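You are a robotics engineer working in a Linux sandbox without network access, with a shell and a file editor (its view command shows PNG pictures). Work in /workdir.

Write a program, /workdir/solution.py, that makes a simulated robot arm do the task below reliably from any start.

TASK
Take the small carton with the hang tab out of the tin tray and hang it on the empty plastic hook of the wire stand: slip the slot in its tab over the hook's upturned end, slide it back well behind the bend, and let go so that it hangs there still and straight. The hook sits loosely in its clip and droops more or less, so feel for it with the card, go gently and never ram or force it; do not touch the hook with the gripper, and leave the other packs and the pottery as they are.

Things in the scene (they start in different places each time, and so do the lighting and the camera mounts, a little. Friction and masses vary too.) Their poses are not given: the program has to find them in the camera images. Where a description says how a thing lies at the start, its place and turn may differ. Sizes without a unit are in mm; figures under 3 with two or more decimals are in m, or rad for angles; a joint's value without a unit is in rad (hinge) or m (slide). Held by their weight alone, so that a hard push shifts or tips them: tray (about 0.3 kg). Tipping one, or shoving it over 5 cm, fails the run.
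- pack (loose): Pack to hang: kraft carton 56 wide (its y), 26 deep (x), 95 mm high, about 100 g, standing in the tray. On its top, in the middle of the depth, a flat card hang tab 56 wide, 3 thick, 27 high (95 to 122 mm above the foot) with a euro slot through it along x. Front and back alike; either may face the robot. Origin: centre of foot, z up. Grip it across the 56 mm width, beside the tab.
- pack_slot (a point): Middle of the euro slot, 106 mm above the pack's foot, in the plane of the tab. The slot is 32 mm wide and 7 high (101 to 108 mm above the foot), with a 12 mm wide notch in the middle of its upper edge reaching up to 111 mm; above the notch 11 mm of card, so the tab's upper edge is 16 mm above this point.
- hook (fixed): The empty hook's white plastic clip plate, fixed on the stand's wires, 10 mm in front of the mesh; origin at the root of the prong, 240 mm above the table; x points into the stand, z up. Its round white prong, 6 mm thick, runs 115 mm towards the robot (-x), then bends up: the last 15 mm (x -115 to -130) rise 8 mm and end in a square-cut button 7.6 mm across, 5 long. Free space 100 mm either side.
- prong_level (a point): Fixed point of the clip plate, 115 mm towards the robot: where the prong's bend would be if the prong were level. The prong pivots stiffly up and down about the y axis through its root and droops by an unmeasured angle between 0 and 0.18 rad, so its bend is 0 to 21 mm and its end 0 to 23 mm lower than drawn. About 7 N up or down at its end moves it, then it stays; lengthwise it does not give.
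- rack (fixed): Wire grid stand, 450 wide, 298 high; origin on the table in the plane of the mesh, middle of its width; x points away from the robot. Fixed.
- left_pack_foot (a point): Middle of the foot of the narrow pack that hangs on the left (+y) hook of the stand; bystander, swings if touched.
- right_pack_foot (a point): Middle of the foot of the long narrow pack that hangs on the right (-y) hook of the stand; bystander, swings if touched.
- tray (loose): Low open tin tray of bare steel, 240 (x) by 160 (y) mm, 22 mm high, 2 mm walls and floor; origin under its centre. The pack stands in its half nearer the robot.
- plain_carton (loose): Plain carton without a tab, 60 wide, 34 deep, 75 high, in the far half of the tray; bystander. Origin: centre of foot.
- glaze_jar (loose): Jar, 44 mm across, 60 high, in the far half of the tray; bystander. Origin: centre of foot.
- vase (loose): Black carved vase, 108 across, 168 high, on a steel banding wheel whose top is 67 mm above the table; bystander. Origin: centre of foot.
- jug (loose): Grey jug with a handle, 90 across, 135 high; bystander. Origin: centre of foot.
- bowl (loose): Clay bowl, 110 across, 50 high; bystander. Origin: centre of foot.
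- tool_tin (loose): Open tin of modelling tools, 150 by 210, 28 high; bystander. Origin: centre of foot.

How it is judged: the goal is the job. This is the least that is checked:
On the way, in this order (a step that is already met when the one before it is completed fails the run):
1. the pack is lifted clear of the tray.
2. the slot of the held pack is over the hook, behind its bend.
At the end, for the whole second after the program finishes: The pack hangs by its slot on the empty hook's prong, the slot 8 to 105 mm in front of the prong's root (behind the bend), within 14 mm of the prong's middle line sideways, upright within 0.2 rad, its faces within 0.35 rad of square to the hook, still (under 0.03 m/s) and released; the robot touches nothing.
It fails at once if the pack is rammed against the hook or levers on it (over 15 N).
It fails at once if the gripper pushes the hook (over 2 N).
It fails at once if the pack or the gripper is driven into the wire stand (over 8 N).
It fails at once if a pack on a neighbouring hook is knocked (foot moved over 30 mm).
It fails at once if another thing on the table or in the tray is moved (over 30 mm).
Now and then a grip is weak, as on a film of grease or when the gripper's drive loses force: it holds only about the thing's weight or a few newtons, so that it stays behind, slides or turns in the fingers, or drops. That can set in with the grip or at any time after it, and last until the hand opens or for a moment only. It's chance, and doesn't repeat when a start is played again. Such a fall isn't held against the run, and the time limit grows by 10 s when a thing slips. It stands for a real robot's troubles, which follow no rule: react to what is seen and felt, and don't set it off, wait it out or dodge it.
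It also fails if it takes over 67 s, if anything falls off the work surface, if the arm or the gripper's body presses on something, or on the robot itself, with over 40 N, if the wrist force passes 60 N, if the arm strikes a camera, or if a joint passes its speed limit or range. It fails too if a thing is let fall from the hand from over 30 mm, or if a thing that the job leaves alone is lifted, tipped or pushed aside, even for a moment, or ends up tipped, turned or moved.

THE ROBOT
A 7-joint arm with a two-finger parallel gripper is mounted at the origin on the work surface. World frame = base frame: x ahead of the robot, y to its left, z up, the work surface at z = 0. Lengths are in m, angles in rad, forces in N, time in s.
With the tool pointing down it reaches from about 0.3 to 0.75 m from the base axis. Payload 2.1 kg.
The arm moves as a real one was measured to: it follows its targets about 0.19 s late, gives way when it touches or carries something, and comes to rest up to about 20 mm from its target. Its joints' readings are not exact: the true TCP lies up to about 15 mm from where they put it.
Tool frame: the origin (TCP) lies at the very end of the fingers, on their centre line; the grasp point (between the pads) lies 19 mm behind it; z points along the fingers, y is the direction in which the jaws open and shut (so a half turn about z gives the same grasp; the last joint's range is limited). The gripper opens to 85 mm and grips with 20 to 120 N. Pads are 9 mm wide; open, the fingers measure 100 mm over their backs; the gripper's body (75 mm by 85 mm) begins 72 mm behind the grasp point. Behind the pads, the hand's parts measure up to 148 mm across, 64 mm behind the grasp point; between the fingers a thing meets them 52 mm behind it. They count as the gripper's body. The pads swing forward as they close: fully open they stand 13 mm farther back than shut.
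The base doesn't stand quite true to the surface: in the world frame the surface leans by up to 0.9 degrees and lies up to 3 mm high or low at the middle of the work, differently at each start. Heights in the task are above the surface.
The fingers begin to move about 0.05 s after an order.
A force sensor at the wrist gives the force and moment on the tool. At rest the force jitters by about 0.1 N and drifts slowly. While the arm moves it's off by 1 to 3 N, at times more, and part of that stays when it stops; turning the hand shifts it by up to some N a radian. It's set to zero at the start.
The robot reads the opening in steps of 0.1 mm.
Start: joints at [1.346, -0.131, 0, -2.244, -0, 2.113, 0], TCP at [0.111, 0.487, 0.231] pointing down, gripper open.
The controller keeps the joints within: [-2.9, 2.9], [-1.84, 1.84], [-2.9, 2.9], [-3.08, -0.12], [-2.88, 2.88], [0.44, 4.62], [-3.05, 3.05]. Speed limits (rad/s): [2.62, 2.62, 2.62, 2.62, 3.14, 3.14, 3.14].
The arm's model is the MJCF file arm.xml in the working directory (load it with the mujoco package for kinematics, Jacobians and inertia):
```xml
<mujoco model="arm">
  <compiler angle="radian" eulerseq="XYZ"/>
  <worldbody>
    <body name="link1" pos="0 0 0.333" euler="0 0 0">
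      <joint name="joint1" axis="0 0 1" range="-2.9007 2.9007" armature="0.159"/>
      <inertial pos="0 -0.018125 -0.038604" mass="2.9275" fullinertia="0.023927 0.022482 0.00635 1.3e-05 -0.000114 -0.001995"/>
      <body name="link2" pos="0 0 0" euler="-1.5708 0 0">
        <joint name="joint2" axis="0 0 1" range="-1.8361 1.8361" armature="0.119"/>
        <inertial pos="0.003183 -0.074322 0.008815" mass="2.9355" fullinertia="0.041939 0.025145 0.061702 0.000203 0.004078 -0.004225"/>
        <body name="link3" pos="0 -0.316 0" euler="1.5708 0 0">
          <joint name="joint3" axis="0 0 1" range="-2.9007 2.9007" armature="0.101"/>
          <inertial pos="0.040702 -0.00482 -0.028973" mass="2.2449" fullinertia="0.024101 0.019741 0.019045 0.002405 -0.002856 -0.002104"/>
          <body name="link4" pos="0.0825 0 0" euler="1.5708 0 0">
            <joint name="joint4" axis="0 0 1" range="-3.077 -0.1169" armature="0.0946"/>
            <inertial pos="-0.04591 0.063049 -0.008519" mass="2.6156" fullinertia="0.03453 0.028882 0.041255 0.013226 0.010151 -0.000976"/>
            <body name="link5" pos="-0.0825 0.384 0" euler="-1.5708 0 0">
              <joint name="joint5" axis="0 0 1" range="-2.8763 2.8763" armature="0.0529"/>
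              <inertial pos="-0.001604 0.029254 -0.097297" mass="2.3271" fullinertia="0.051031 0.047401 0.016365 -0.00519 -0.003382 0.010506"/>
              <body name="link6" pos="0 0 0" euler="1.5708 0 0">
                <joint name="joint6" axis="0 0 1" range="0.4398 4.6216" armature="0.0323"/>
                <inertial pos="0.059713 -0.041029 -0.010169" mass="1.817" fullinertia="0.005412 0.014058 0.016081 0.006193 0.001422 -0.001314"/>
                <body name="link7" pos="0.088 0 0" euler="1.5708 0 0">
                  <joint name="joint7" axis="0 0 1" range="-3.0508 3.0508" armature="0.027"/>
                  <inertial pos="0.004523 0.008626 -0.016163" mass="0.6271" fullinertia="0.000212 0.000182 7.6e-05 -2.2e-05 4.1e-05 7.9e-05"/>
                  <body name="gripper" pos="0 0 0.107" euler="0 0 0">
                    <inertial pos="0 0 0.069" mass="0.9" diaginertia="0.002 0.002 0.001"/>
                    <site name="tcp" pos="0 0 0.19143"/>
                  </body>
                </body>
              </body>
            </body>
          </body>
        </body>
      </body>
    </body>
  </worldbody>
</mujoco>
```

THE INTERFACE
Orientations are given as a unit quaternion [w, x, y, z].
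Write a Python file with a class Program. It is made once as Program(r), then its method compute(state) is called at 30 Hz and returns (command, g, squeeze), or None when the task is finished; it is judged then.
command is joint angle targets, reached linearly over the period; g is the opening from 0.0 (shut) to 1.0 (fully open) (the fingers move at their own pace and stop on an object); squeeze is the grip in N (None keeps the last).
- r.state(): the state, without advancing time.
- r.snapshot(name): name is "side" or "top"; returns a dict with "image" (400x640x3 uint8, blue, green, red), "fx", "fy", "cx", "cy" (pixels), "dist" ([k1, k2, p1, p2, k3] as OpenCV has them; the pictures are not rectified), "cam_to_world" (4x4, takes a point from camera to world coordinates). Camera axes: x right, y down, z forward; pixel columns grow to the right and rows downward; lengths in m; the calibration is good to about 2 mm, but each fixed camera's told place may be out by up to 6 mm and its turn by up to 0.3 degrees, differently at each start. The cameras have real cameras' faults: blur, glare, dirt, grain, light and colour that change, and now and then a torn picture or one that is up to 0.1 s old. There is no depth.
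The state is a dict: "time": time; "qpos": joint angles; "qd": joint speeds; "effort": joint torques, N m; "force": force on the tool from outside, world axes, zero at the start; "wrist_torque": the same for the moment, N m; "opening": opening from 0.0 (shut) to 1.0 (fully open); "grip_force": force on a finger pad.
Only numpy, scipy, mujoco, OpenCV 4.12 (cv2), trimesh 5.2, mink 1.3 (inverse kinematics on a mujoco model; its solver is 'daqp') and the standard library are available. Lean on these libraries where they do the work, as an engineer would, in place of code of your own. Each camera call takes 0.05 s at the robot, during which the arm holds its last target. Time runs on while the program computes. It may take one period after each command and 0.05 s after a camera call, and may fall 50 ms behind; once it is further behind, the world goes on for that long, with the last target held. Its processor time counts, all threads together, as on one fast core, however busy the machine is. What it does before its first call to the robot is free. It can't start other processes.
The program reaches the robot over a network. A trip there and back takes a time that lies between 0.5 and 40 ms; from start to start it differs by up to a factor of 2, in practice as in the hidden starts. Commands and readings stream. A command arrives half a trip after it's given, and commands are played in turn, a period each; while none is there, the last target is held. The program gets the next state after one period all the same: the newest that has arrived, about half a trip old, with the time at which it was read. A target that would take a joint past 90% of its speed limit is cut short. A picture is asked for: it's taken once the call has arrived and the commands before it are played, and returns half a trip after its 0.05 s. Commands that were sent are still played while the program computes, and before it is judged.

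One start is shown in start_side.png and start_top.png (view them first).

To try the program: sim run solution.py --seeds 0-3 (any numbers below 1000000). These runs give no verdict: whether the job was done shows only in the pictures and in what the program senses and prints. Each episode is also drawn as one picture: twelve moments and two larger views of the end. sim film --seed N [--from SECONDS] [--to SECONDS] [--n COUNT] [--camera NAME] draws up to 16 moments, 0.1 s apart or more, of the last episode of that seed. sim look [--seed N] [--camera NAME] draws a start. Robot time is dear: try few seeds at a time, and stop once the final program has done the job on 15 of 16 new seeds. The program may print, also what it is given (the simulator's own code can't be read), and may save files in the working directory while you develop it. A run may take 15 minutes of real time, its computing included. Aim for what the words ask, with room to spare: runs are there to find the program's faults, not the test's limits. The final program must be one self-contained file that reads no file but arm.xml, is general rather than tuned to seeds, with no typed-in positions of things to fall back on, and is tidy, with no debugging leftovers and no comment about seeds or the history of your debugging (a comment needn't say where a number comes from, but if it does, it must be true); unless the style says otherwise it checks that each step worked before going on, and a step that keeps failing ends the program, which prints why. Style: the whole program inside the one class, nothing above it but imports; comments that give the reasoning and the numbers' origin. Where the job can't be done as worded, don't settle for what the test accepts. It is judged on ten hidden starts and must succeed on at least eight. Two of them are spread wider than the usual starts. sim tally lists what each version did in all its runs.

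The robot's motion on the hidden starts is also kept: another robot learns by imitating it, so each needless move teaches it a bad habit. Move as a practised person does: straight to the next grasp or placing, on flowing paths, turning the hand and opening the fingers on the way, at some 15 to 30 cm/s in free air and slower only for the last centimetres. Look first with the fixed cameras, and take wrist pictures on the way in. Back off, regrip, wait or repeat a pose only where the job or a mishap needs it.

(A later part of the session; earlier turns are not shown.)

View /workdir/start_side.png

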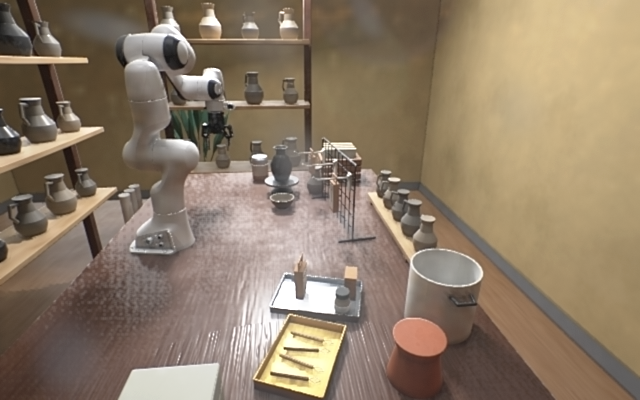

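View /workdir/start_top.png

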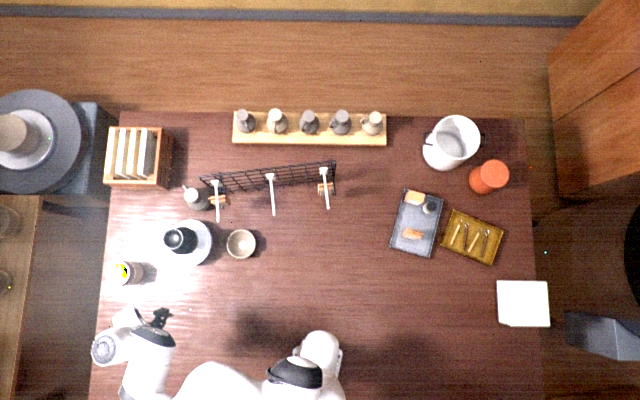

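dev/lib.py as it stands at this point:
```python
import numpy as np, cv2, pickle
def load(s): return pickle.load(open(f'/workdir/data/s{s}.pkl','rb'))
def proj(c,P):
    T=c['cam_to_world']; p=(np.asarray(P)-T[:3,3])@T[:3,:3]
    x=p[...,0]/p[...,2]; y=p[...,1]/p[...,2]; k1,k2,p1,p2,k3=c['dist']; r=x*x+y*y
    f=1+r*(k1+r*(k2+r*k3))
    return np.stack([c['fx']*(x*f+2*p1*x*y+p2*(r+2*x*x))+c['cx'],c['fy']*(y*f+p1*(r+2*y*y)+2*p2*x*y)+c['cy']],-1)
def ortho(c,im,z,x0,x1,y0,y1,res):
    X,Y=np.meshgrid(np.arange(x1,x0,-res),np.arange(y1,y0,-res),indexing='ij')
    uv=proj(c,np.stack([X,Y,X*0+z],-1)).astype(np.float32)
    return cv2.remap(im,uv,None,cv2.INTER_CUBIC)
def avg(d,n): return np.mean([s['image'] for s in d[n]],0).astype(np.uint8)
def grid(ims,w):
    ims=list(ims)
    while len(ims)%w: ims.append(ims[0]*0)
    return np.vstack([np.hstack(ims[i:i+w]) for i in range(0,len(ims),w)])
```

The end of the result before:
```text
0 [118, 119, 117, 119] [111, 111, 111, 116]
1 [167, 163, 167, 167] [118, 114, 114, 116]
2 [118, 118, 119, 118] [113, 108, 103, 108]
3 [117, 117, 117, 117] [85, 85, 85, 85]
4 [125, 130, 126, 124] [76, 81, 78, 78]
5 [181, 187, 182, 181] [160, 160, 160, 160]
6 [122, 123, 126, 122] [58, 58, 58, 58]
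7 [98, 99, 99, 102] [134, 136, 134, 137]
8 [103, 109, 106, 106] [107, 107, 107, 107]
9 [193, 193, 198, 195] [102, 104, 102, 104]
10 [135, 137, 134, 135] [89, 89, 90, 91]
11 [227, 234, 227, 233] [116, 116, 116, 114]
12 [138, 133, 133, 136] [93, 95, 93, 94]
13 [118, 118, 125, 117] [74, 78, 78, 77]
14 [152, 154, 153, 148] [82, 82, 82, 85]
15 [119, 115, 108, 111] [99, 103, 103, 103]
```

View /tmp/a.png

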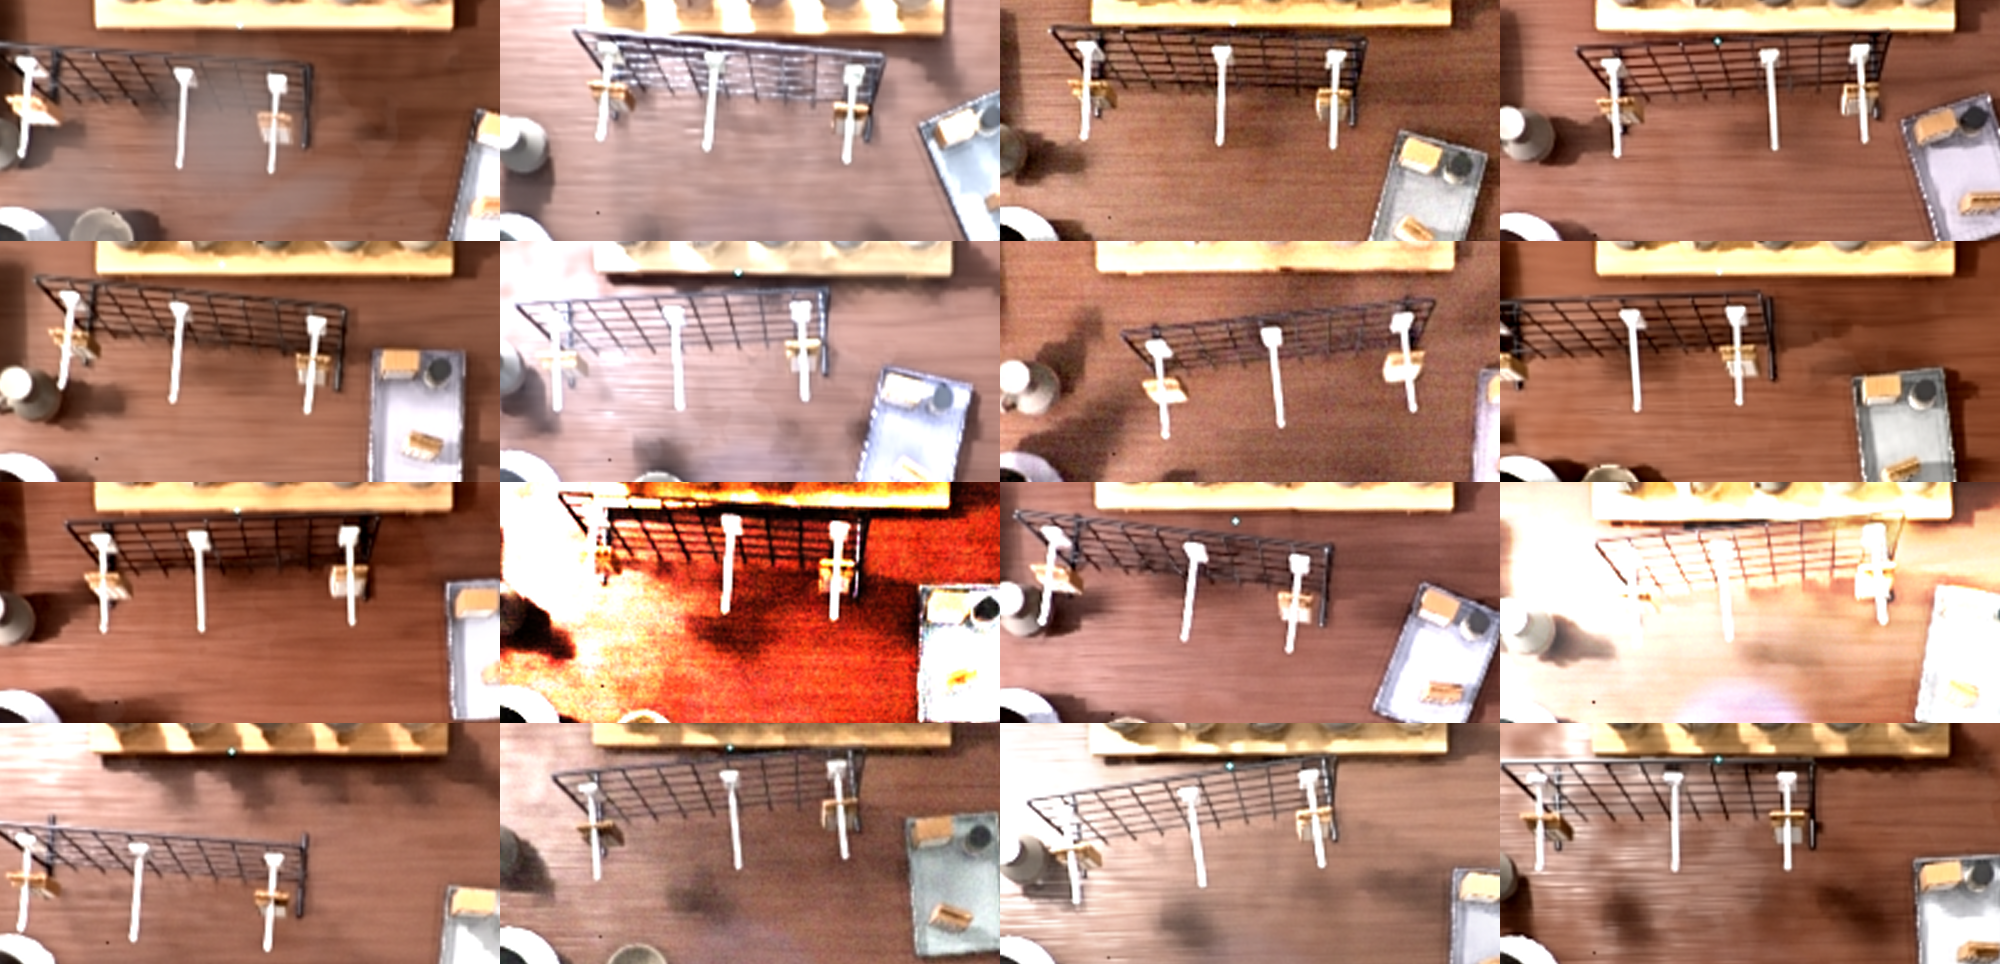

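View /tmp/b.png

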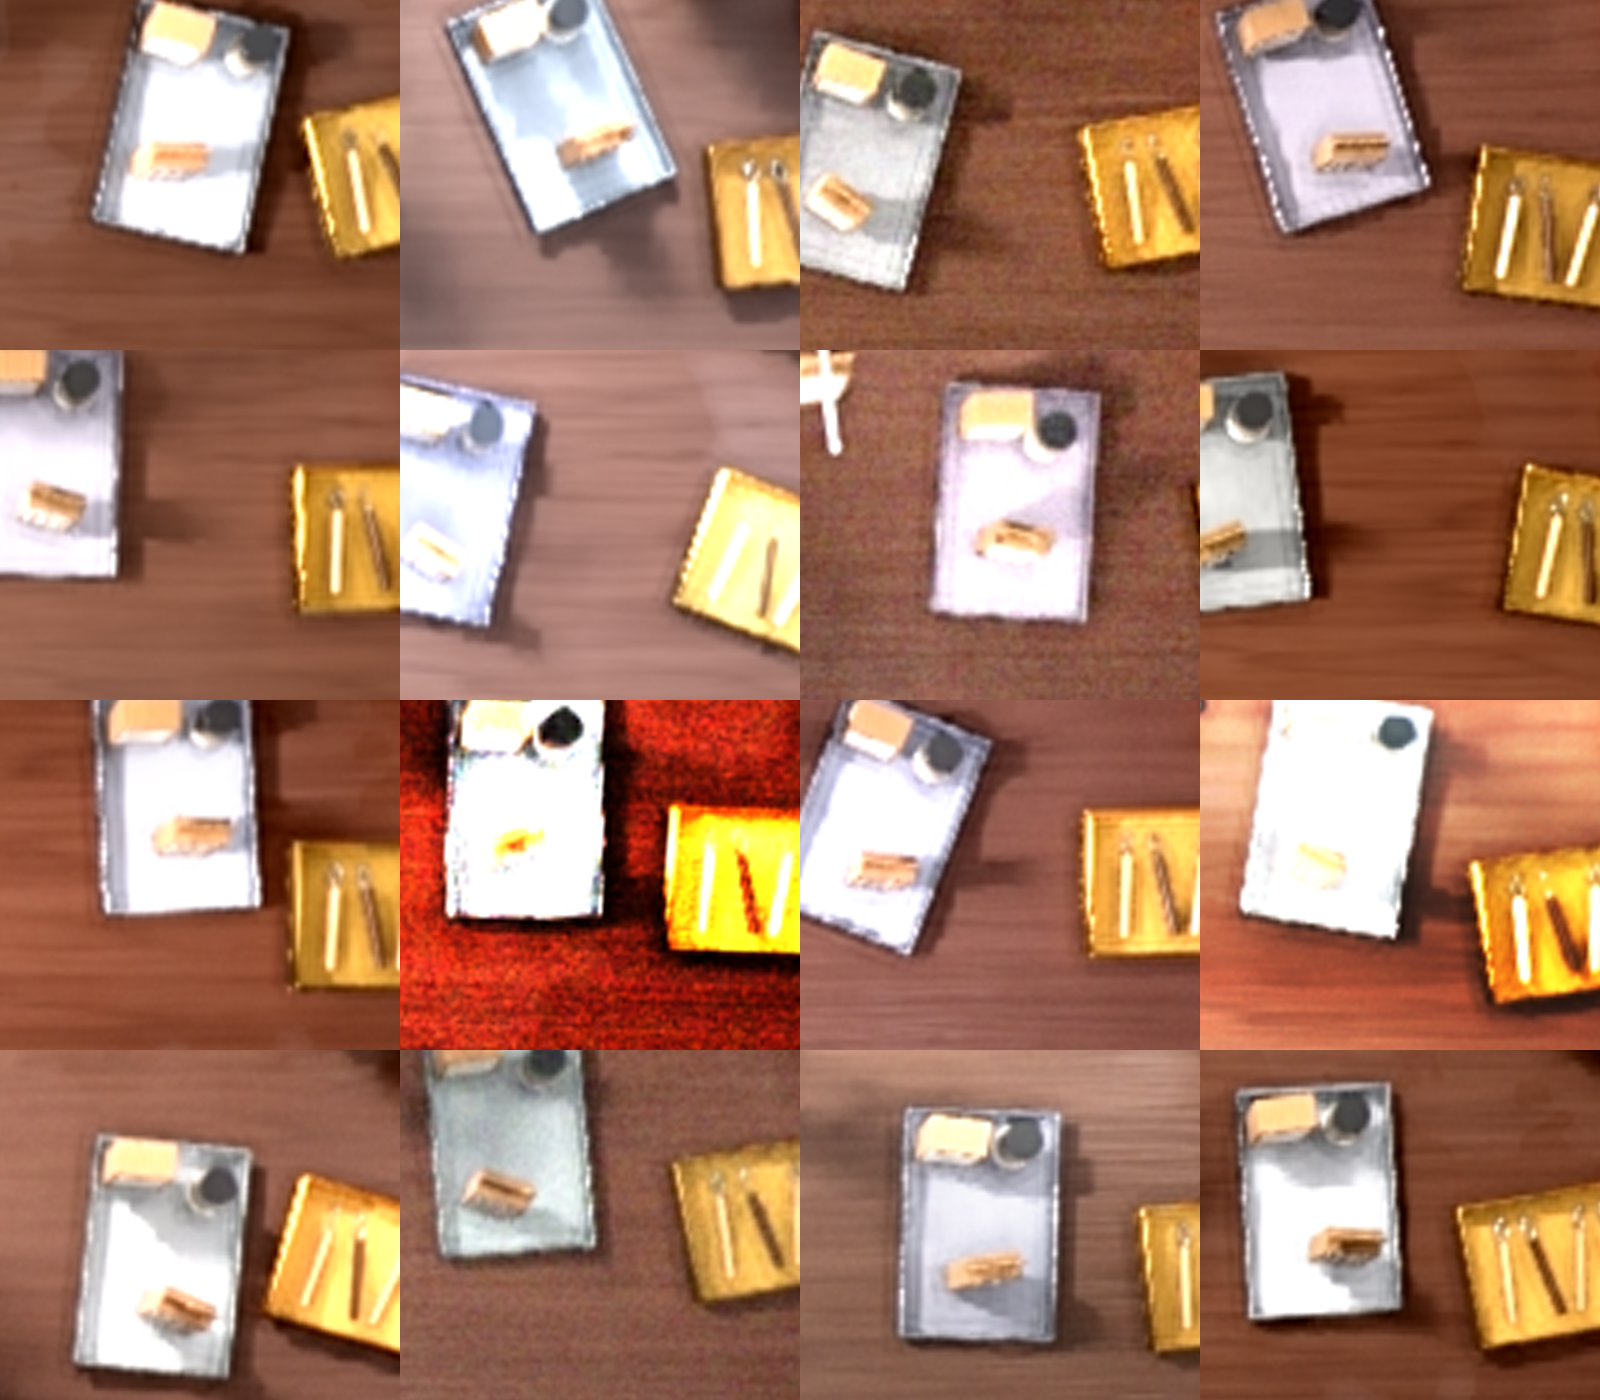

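```bash
cd /workdir/dev; python - <<'E'
from lib import *
# rough hand-read places from the mosaics
hk=[(180,166),(709,150),(1220,144),(1774,149),(174,402),(679,408),(1280,426),(1637,409),(201,630),(725,612),(1184,639),(1729,640),(134,940),(738,866),(1202,885),(1675,870)]
pk=[(178,160),(602,146),(840,203),(1356,154),(52,505),(436,553),(1018,543),(1215,545),(200,835),(520,845),(885,870),(1320,865),(182,1308),(502,1193),(990,1270),(1352,1246)]
H=[(.78-(v%241)*.0015,.45-(u%500)*.0015) for u,v in hk]; P=[(.65-(v%350)*.001,-.15-(u%400)*.001) for u,v in pk]
pickle.dump((H,P),open('../data/rough.pkl','wb'));print(np.round(H,3),np.round(P,3))
a=[];b=[]
for s in range(16):
    d=load(s); im=avg(d,'side');c=d['side'][0]
    u,v=proj(c,[H[s][0]+.05,H[s][1],.235]).astype(int); x=im[v-20:v+20,u-32:u+32].astype(float); x=(x-x.min())/(x.max()-x.min())*255
    a.append(cv2.resize(x.astype(np.uint8),None,fx=7,fy=7,interpolation=cv2.INTER_CUBIC))
    u,v=proj(c,[*P[s],.06]).astype(int); x=im[v-35:v+35,u-22:u+22].astype(float); x=(x-x.min())/(x.max()-x.min())*255
    b.append(cv2.resize(x.astype(np.uint8),None,fx=5.5,fy=5.5,interpolation=cv2.INTER_CUBIC))
cv2.imwrite('/tmp/a.png',grid(a,4));cv2.imwrite('/tmp/b.png',grid(b,8))
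E
```

View /tmp/a.png

View /tmp/b.png

```text
[[0.531 0.18 ]
 [0.555 0.136]
 [0.564 0.12 ]
 [0.556 0.039]
 [0.538 0.189]
 [0.53  0.182]
 [0.502 0.03 ]
 [0.528 0.244]
 [0.558 0.149]
 [0.585 0.112]
 [0.544 0.174]
 [0.543 0.106]
 [0.454 0.249]
 [0.566 0.093]
 [0.537 0.147]
 [0.56  0.188]] [[ 0.49  -0.328]
 [ 0.504 -0.352]
 [ 0.447 -0.19 ]
 [ 0.496 -0.306]
 [ 0.495 -0.202]
 [ 0.447 -0.186]
 [ 0.457 -0.368]
 [ 0.455 -0.165]
 [ 0.515 -0.35 ]
 [ 0.505 -0.27 ]
 [ 0.48  -0.235]
 [ 0.485 -0.27 ]
 [ 0.392 -0.332]
 [ 0.507 -0.252]
 [ 0.43  -0.34 ]
 [ 0.454 -0.302]]
```

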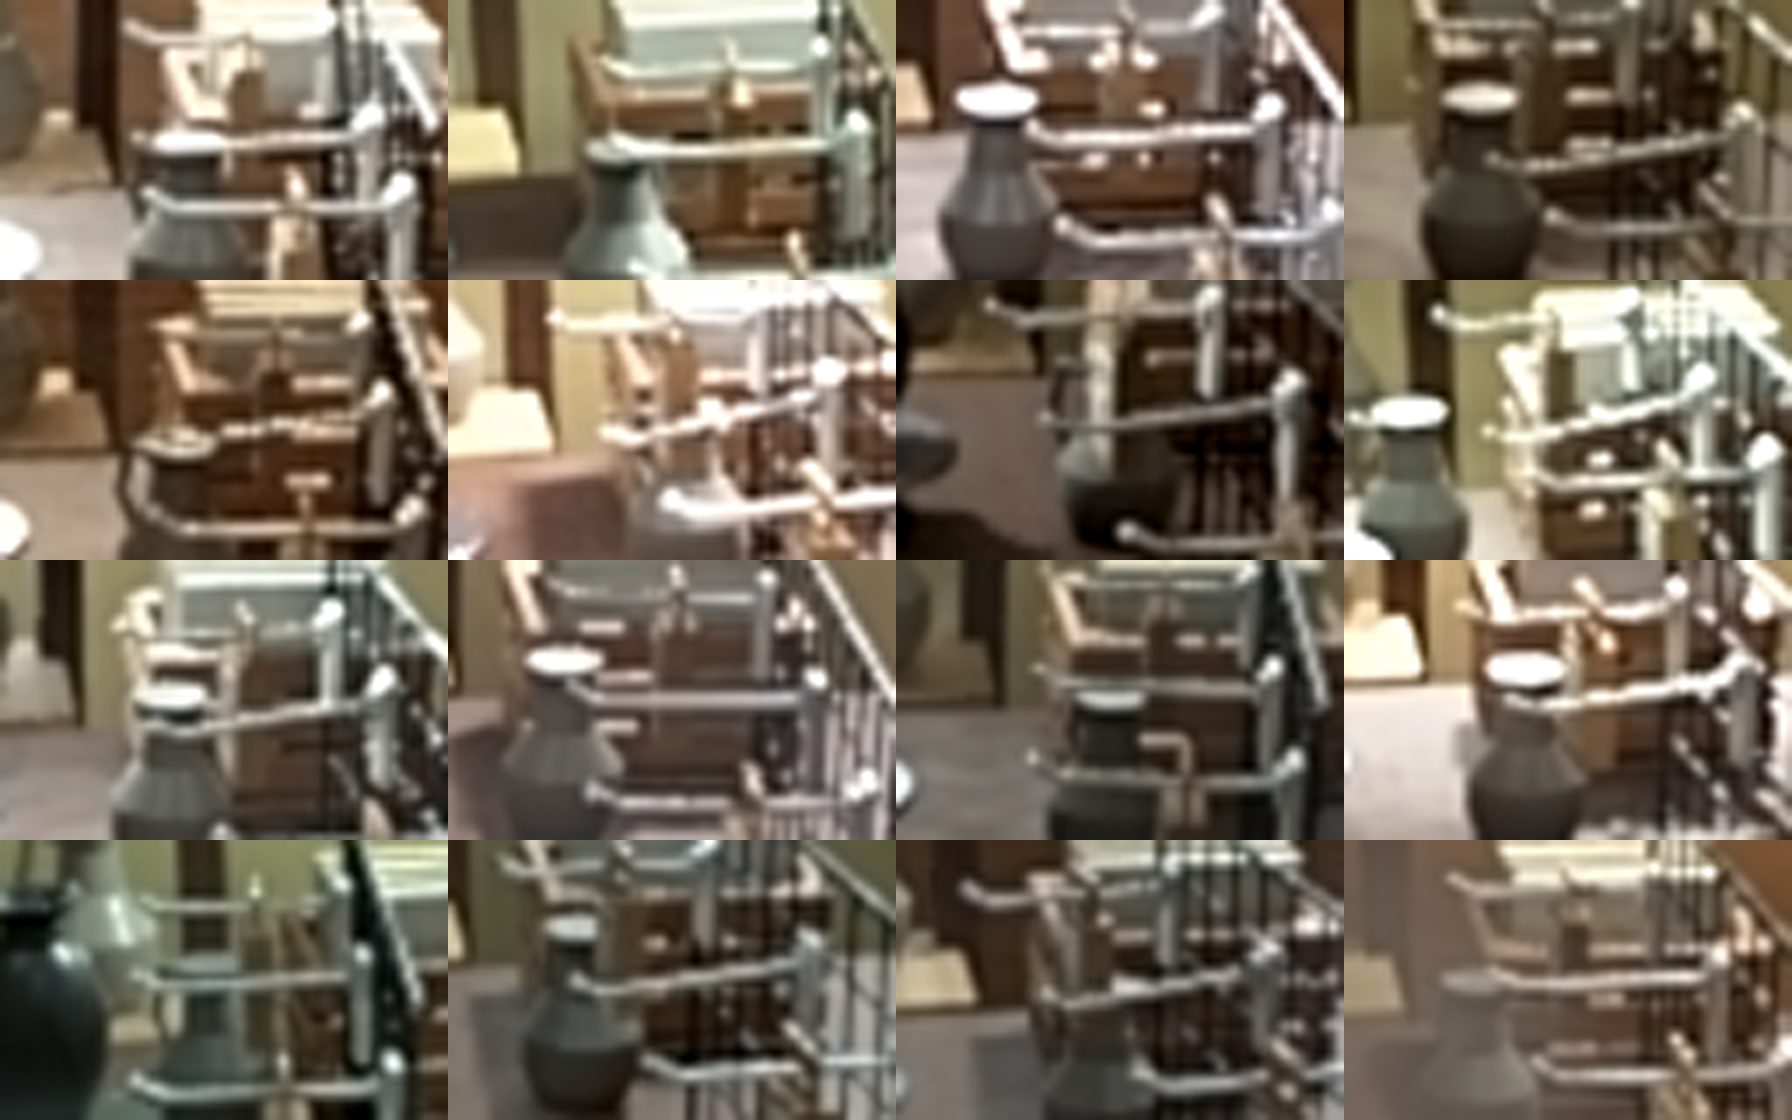

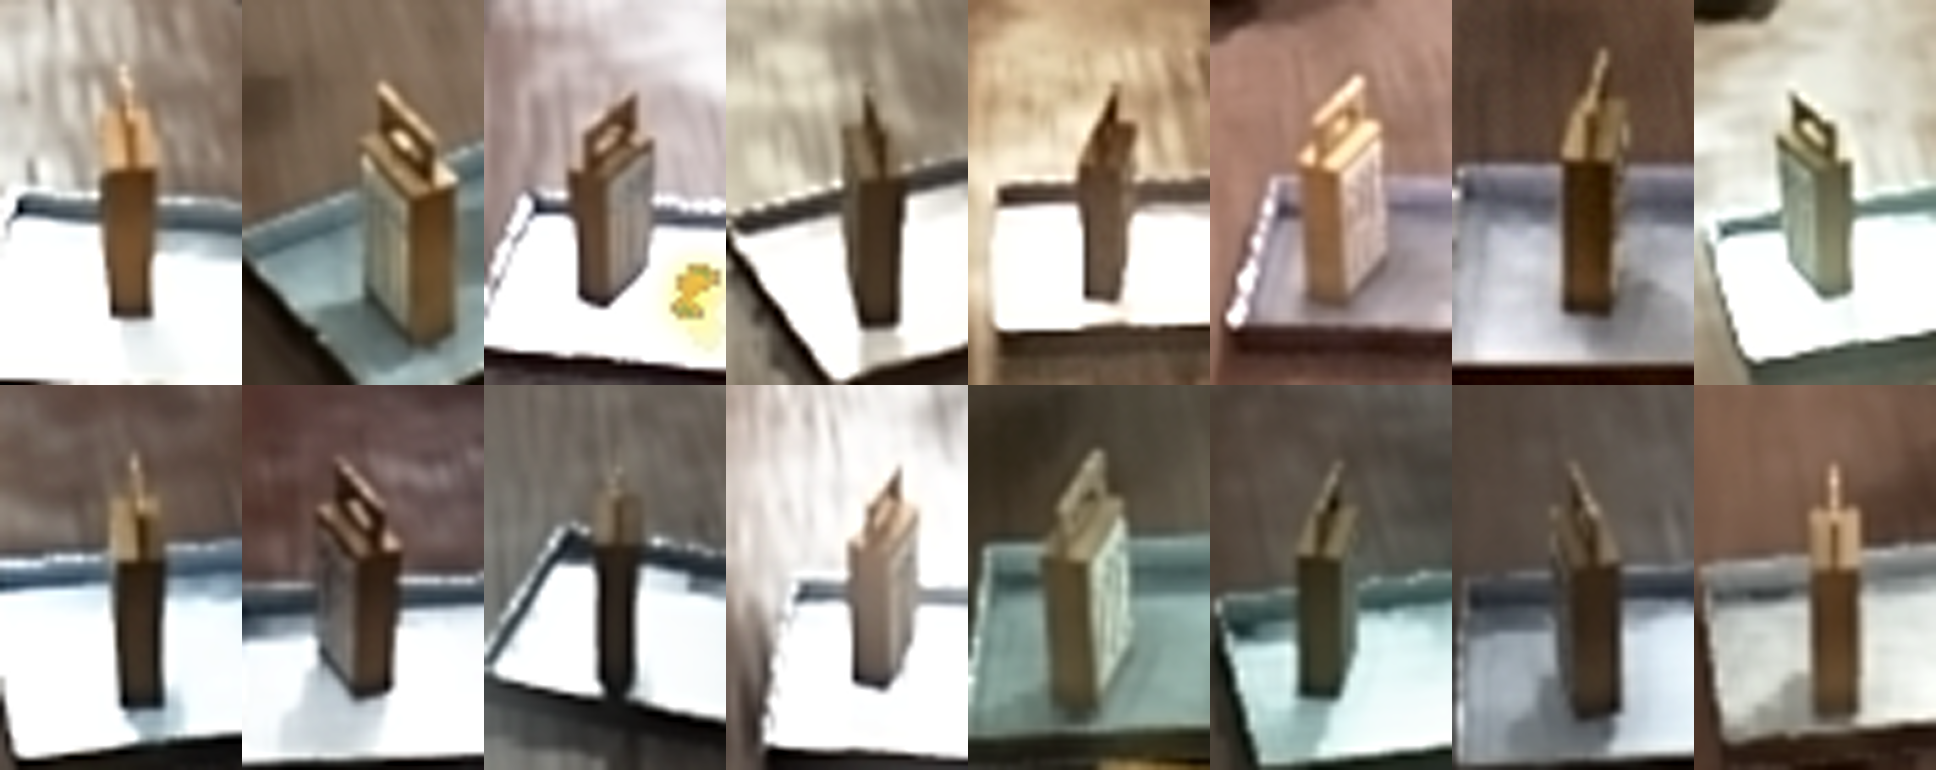

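```bash
cd /workdir; cat > dev/base.txt <<'E'
import numpy as np, pickle, mujoco
from scipy.spatial.transform import Rotation as Rot
class Base:
    def __init__(s,r):
        s.r=r; s.m=mujoco.MjModel.from_xml_path('arm.xml'); s.d=mujoco.MjData(s.m)
        s.st=r.state(); s.q=s.st['qpos'].copy(); s.p,s.R,_=s.fk(s.q); s.g=1.; s.sq=60; s.log=[]; s.pics=[]; s.off=np.zeros(7); s.ki=0; s.hist=[s.q.copy()]*8
        s.gen=s.run(); s.tag=''
    def fk(s,q):
        s.d.qpos[:]=q; mujoco.mj_kinematics(s.m,s.d); mujoco.mj_comPos(s.m,s.d)
        J=np.zeros((6,7)); mujoco.mj_jacSite(s.m,s.d,J[:3],J[3:],0)
        return s.d.site_xpos[0].copy(),s.d.site_xmat[0].reshape(3,3).copy(),J
    def ik(s):
        for i in range(3):
            p,R,J=s.fk(s.q); e=np.r_[s.p-p,Rot.from_matrix(s.R@R.T).as_rotvec()]
            s.q=s.q+J.T@np.linalg.solve(J@J.T+1e-5*np.eye(6),e)
    def ori(s,yaw,tilt): return Rot.from_euler('ZY',[yaw,-tilt]).as_matrix()@np.diag([1,-1,-1.])
    def move(s,p,R,T,polar=False,lin=False):
        p0=s.p.copy();R0=s.R.copy();w=Rot.from_matrix(R@R0.T).as_rotvec();n=int(T*30);p=np.array(p,float)
        f=lambda p:np.array([np.hypot(*p[:2]),np.arctan2(p[1],p[0]),p[2]])
        for i in range(1,n+1):
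            u=i/n
            if not lin: u=u**3*(10-15*u+6*u*u)
            if polar: a=f(p0)+(f(p)-f(p0))*u; s.p=np.array([a[0]*np.cos(a[1]),a[0]*np.sin(a[1]),a[2]])
            else: s.p=p0+(p-p0)*u
            s.R=Rot.from_rotvec(w*u).as_matrix()@R0
            yield
    def wait(s,T):
        for i in range(int(T*30)): yield
    def snap(s):
        s.pics.append(dict(st=s.st,side=s.r.snapshot('side'),top=s.r.snapshot('top')))
    def compute(s,st):
        s.st=st
        try: next(s.gen)
        except StopIteration:
            pickle.dump((s.log,s.pics),open('data/%s.pkl'%s.name,'wb')); return None
        s.ik(); s.hist.append(s.q.copy())
        s.off+=s.ki/30*(s.hist[-7]-st['qpos'])
        c=s.q+s.off
        s.log.append(dict(st,ref=s.q.copy(),cmd=c,p=s.p.copy(),tcp=s.fk(st['qpos'])[0],tag=s.tag))
        return c,s.g,s.sq
E
cat dev/base.txt - > dev/e1.py <<'E'
class Program(Base):
    name='e1'
    def run(s):
        s.snap()
        yield from s.wait(1)
        yield from s.move([.45,0,.36],s.ori(0,0),2.5,True)
        yield from s.move([.49,-.328,.2],s.ori(0,0),2,True)
        yield from s.wait(1.5); s.snap()
        yield from s.move([.49,-.328,.2],s.ori(0,.7),1.5)
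        yield from s.wait(1.); s.snap()
        yield from s.move([.46,.18,.2],s.ori(0,.7),3)
        yield from s.wait(1.5); s.snap()
        for ki in (0,2):
          s.ki=ki
          yield from s.wait(1.5)
          for a in range(3):
            for sg in (1,-1):
                yield from s.move(s.p+np.eye(3)[a]*sg*.015,s.R,1.5,lin=True)
                yield from s.wait(.8)
        s.snap()
E
sim run dev/e1.py --seeds 0
cat >> dev/lib.py <<'E'
def plot(t,panels,fn='/tmp/p.png',W=1800,h=200):
    out=[];cols=[(0,0,255),(0,150,0),(255,0,0),(0,160,220),(200,0,200),(150,150,0),(0,0,0)]
    t=np.asarray(t)
    for name,Y in panels:
        Y=np.asarray(Y,float).reshape(len(t),-1);im=np.full((h,W,3),255,np.uint8);lo,hi=np.nanmin(Y),np.nanmax(Y)+1e-9
        X=lambda t_:(70+(t_-t[0])/(t[-1]-t[0])*(W-80));V=lambda y:h-12-(y-lo)/(hi-lo)*(h-24)
        for k in range(int(t[0])+1,int(t[-1])+1): cv2.line(im,(int(X(k)),0),(int(X(k)),h),(225,)*3); cv2.putText(im,str(k),(int(X(k)),h-2),0,.35,(0,0,0))
        st=10**np.floor(np.log10((hi-lo)/2)); st*=(1 if (hi-lo)/st<8 else 2)
        for y in np.arange(np.ceil(lo/st)*st,hi,st): cv2.line(im,(60,int(V(y))),(W,int(V(y))),(215,)*3); cv2.putText(im,'%.4g'%round(y,6),(2,int(V(y))+4),0,.4,(0,0,0))
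        for j in range(Y.shape[1]): cv2.polylines(im,[np.int32(np.c_[X(t),V(Y[:,j])]*16)],False,cols[j%7],1,cv2.LINE_AA,4)
        cv2.putText(im,name,(80,14),0,.5,(0,0,0)); im[-1]=0;out.append(im)
    cv2.imwrite(fn,np.vstack(out))
def logs(n):
    L,P=pickle.load(open(f'/workdir/data/{n}.pkl','rb')); return {k:np.array([l[k] for l in L]) for k in L[0]},P
E
cd dev; python - <<'E'
from lib import *
L,P=logs('e1');t=L['time']
plot(t,[('tcp-ref(6 late) mm',np.clip((L['tcp']-np.roll(L['p'],6,0))*1e3,-25,25)),('q-cmd',np.clip(L['qpos']-np.roll(L['cmd'],6,0),-.04,.04)),('F',L['force']),('M',L['wrist_torque'])],h=250)
m=t>t[-1]-32
plot(t[m],[(a,np.c_[L['tcp'][m,i],L['p'][m,i]]*1e3) for i,a in enumerate('xyz')]+[('F',L['force'][m]),('M',L['wrist_torque'][m])],'/tmp/q.png')
print(L['force'][3:28].std(0),L['wrist_torque'][3:28].std(0),np.round(L['ref'][-1],2))
E
```

View /tmp/p.png

View /tmp/q.png

```text
seed 0: ran (46.57 s)
  peaks (forces smoothed over 0.04 s; joint_speed as a share of its limit): {'wrist_N': 1.03, 'joint_speed': 0.72}
seed 0 drawn, picture: /workdir/pics/film_19_0.png
1 run
[0.10307296 0.09905689 0.18182   ] [0.00734625 0.00563664 0.00433836] [-0.43 -0.58  1.17 -2.83  0.93  3.09 -0.1 ]
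```

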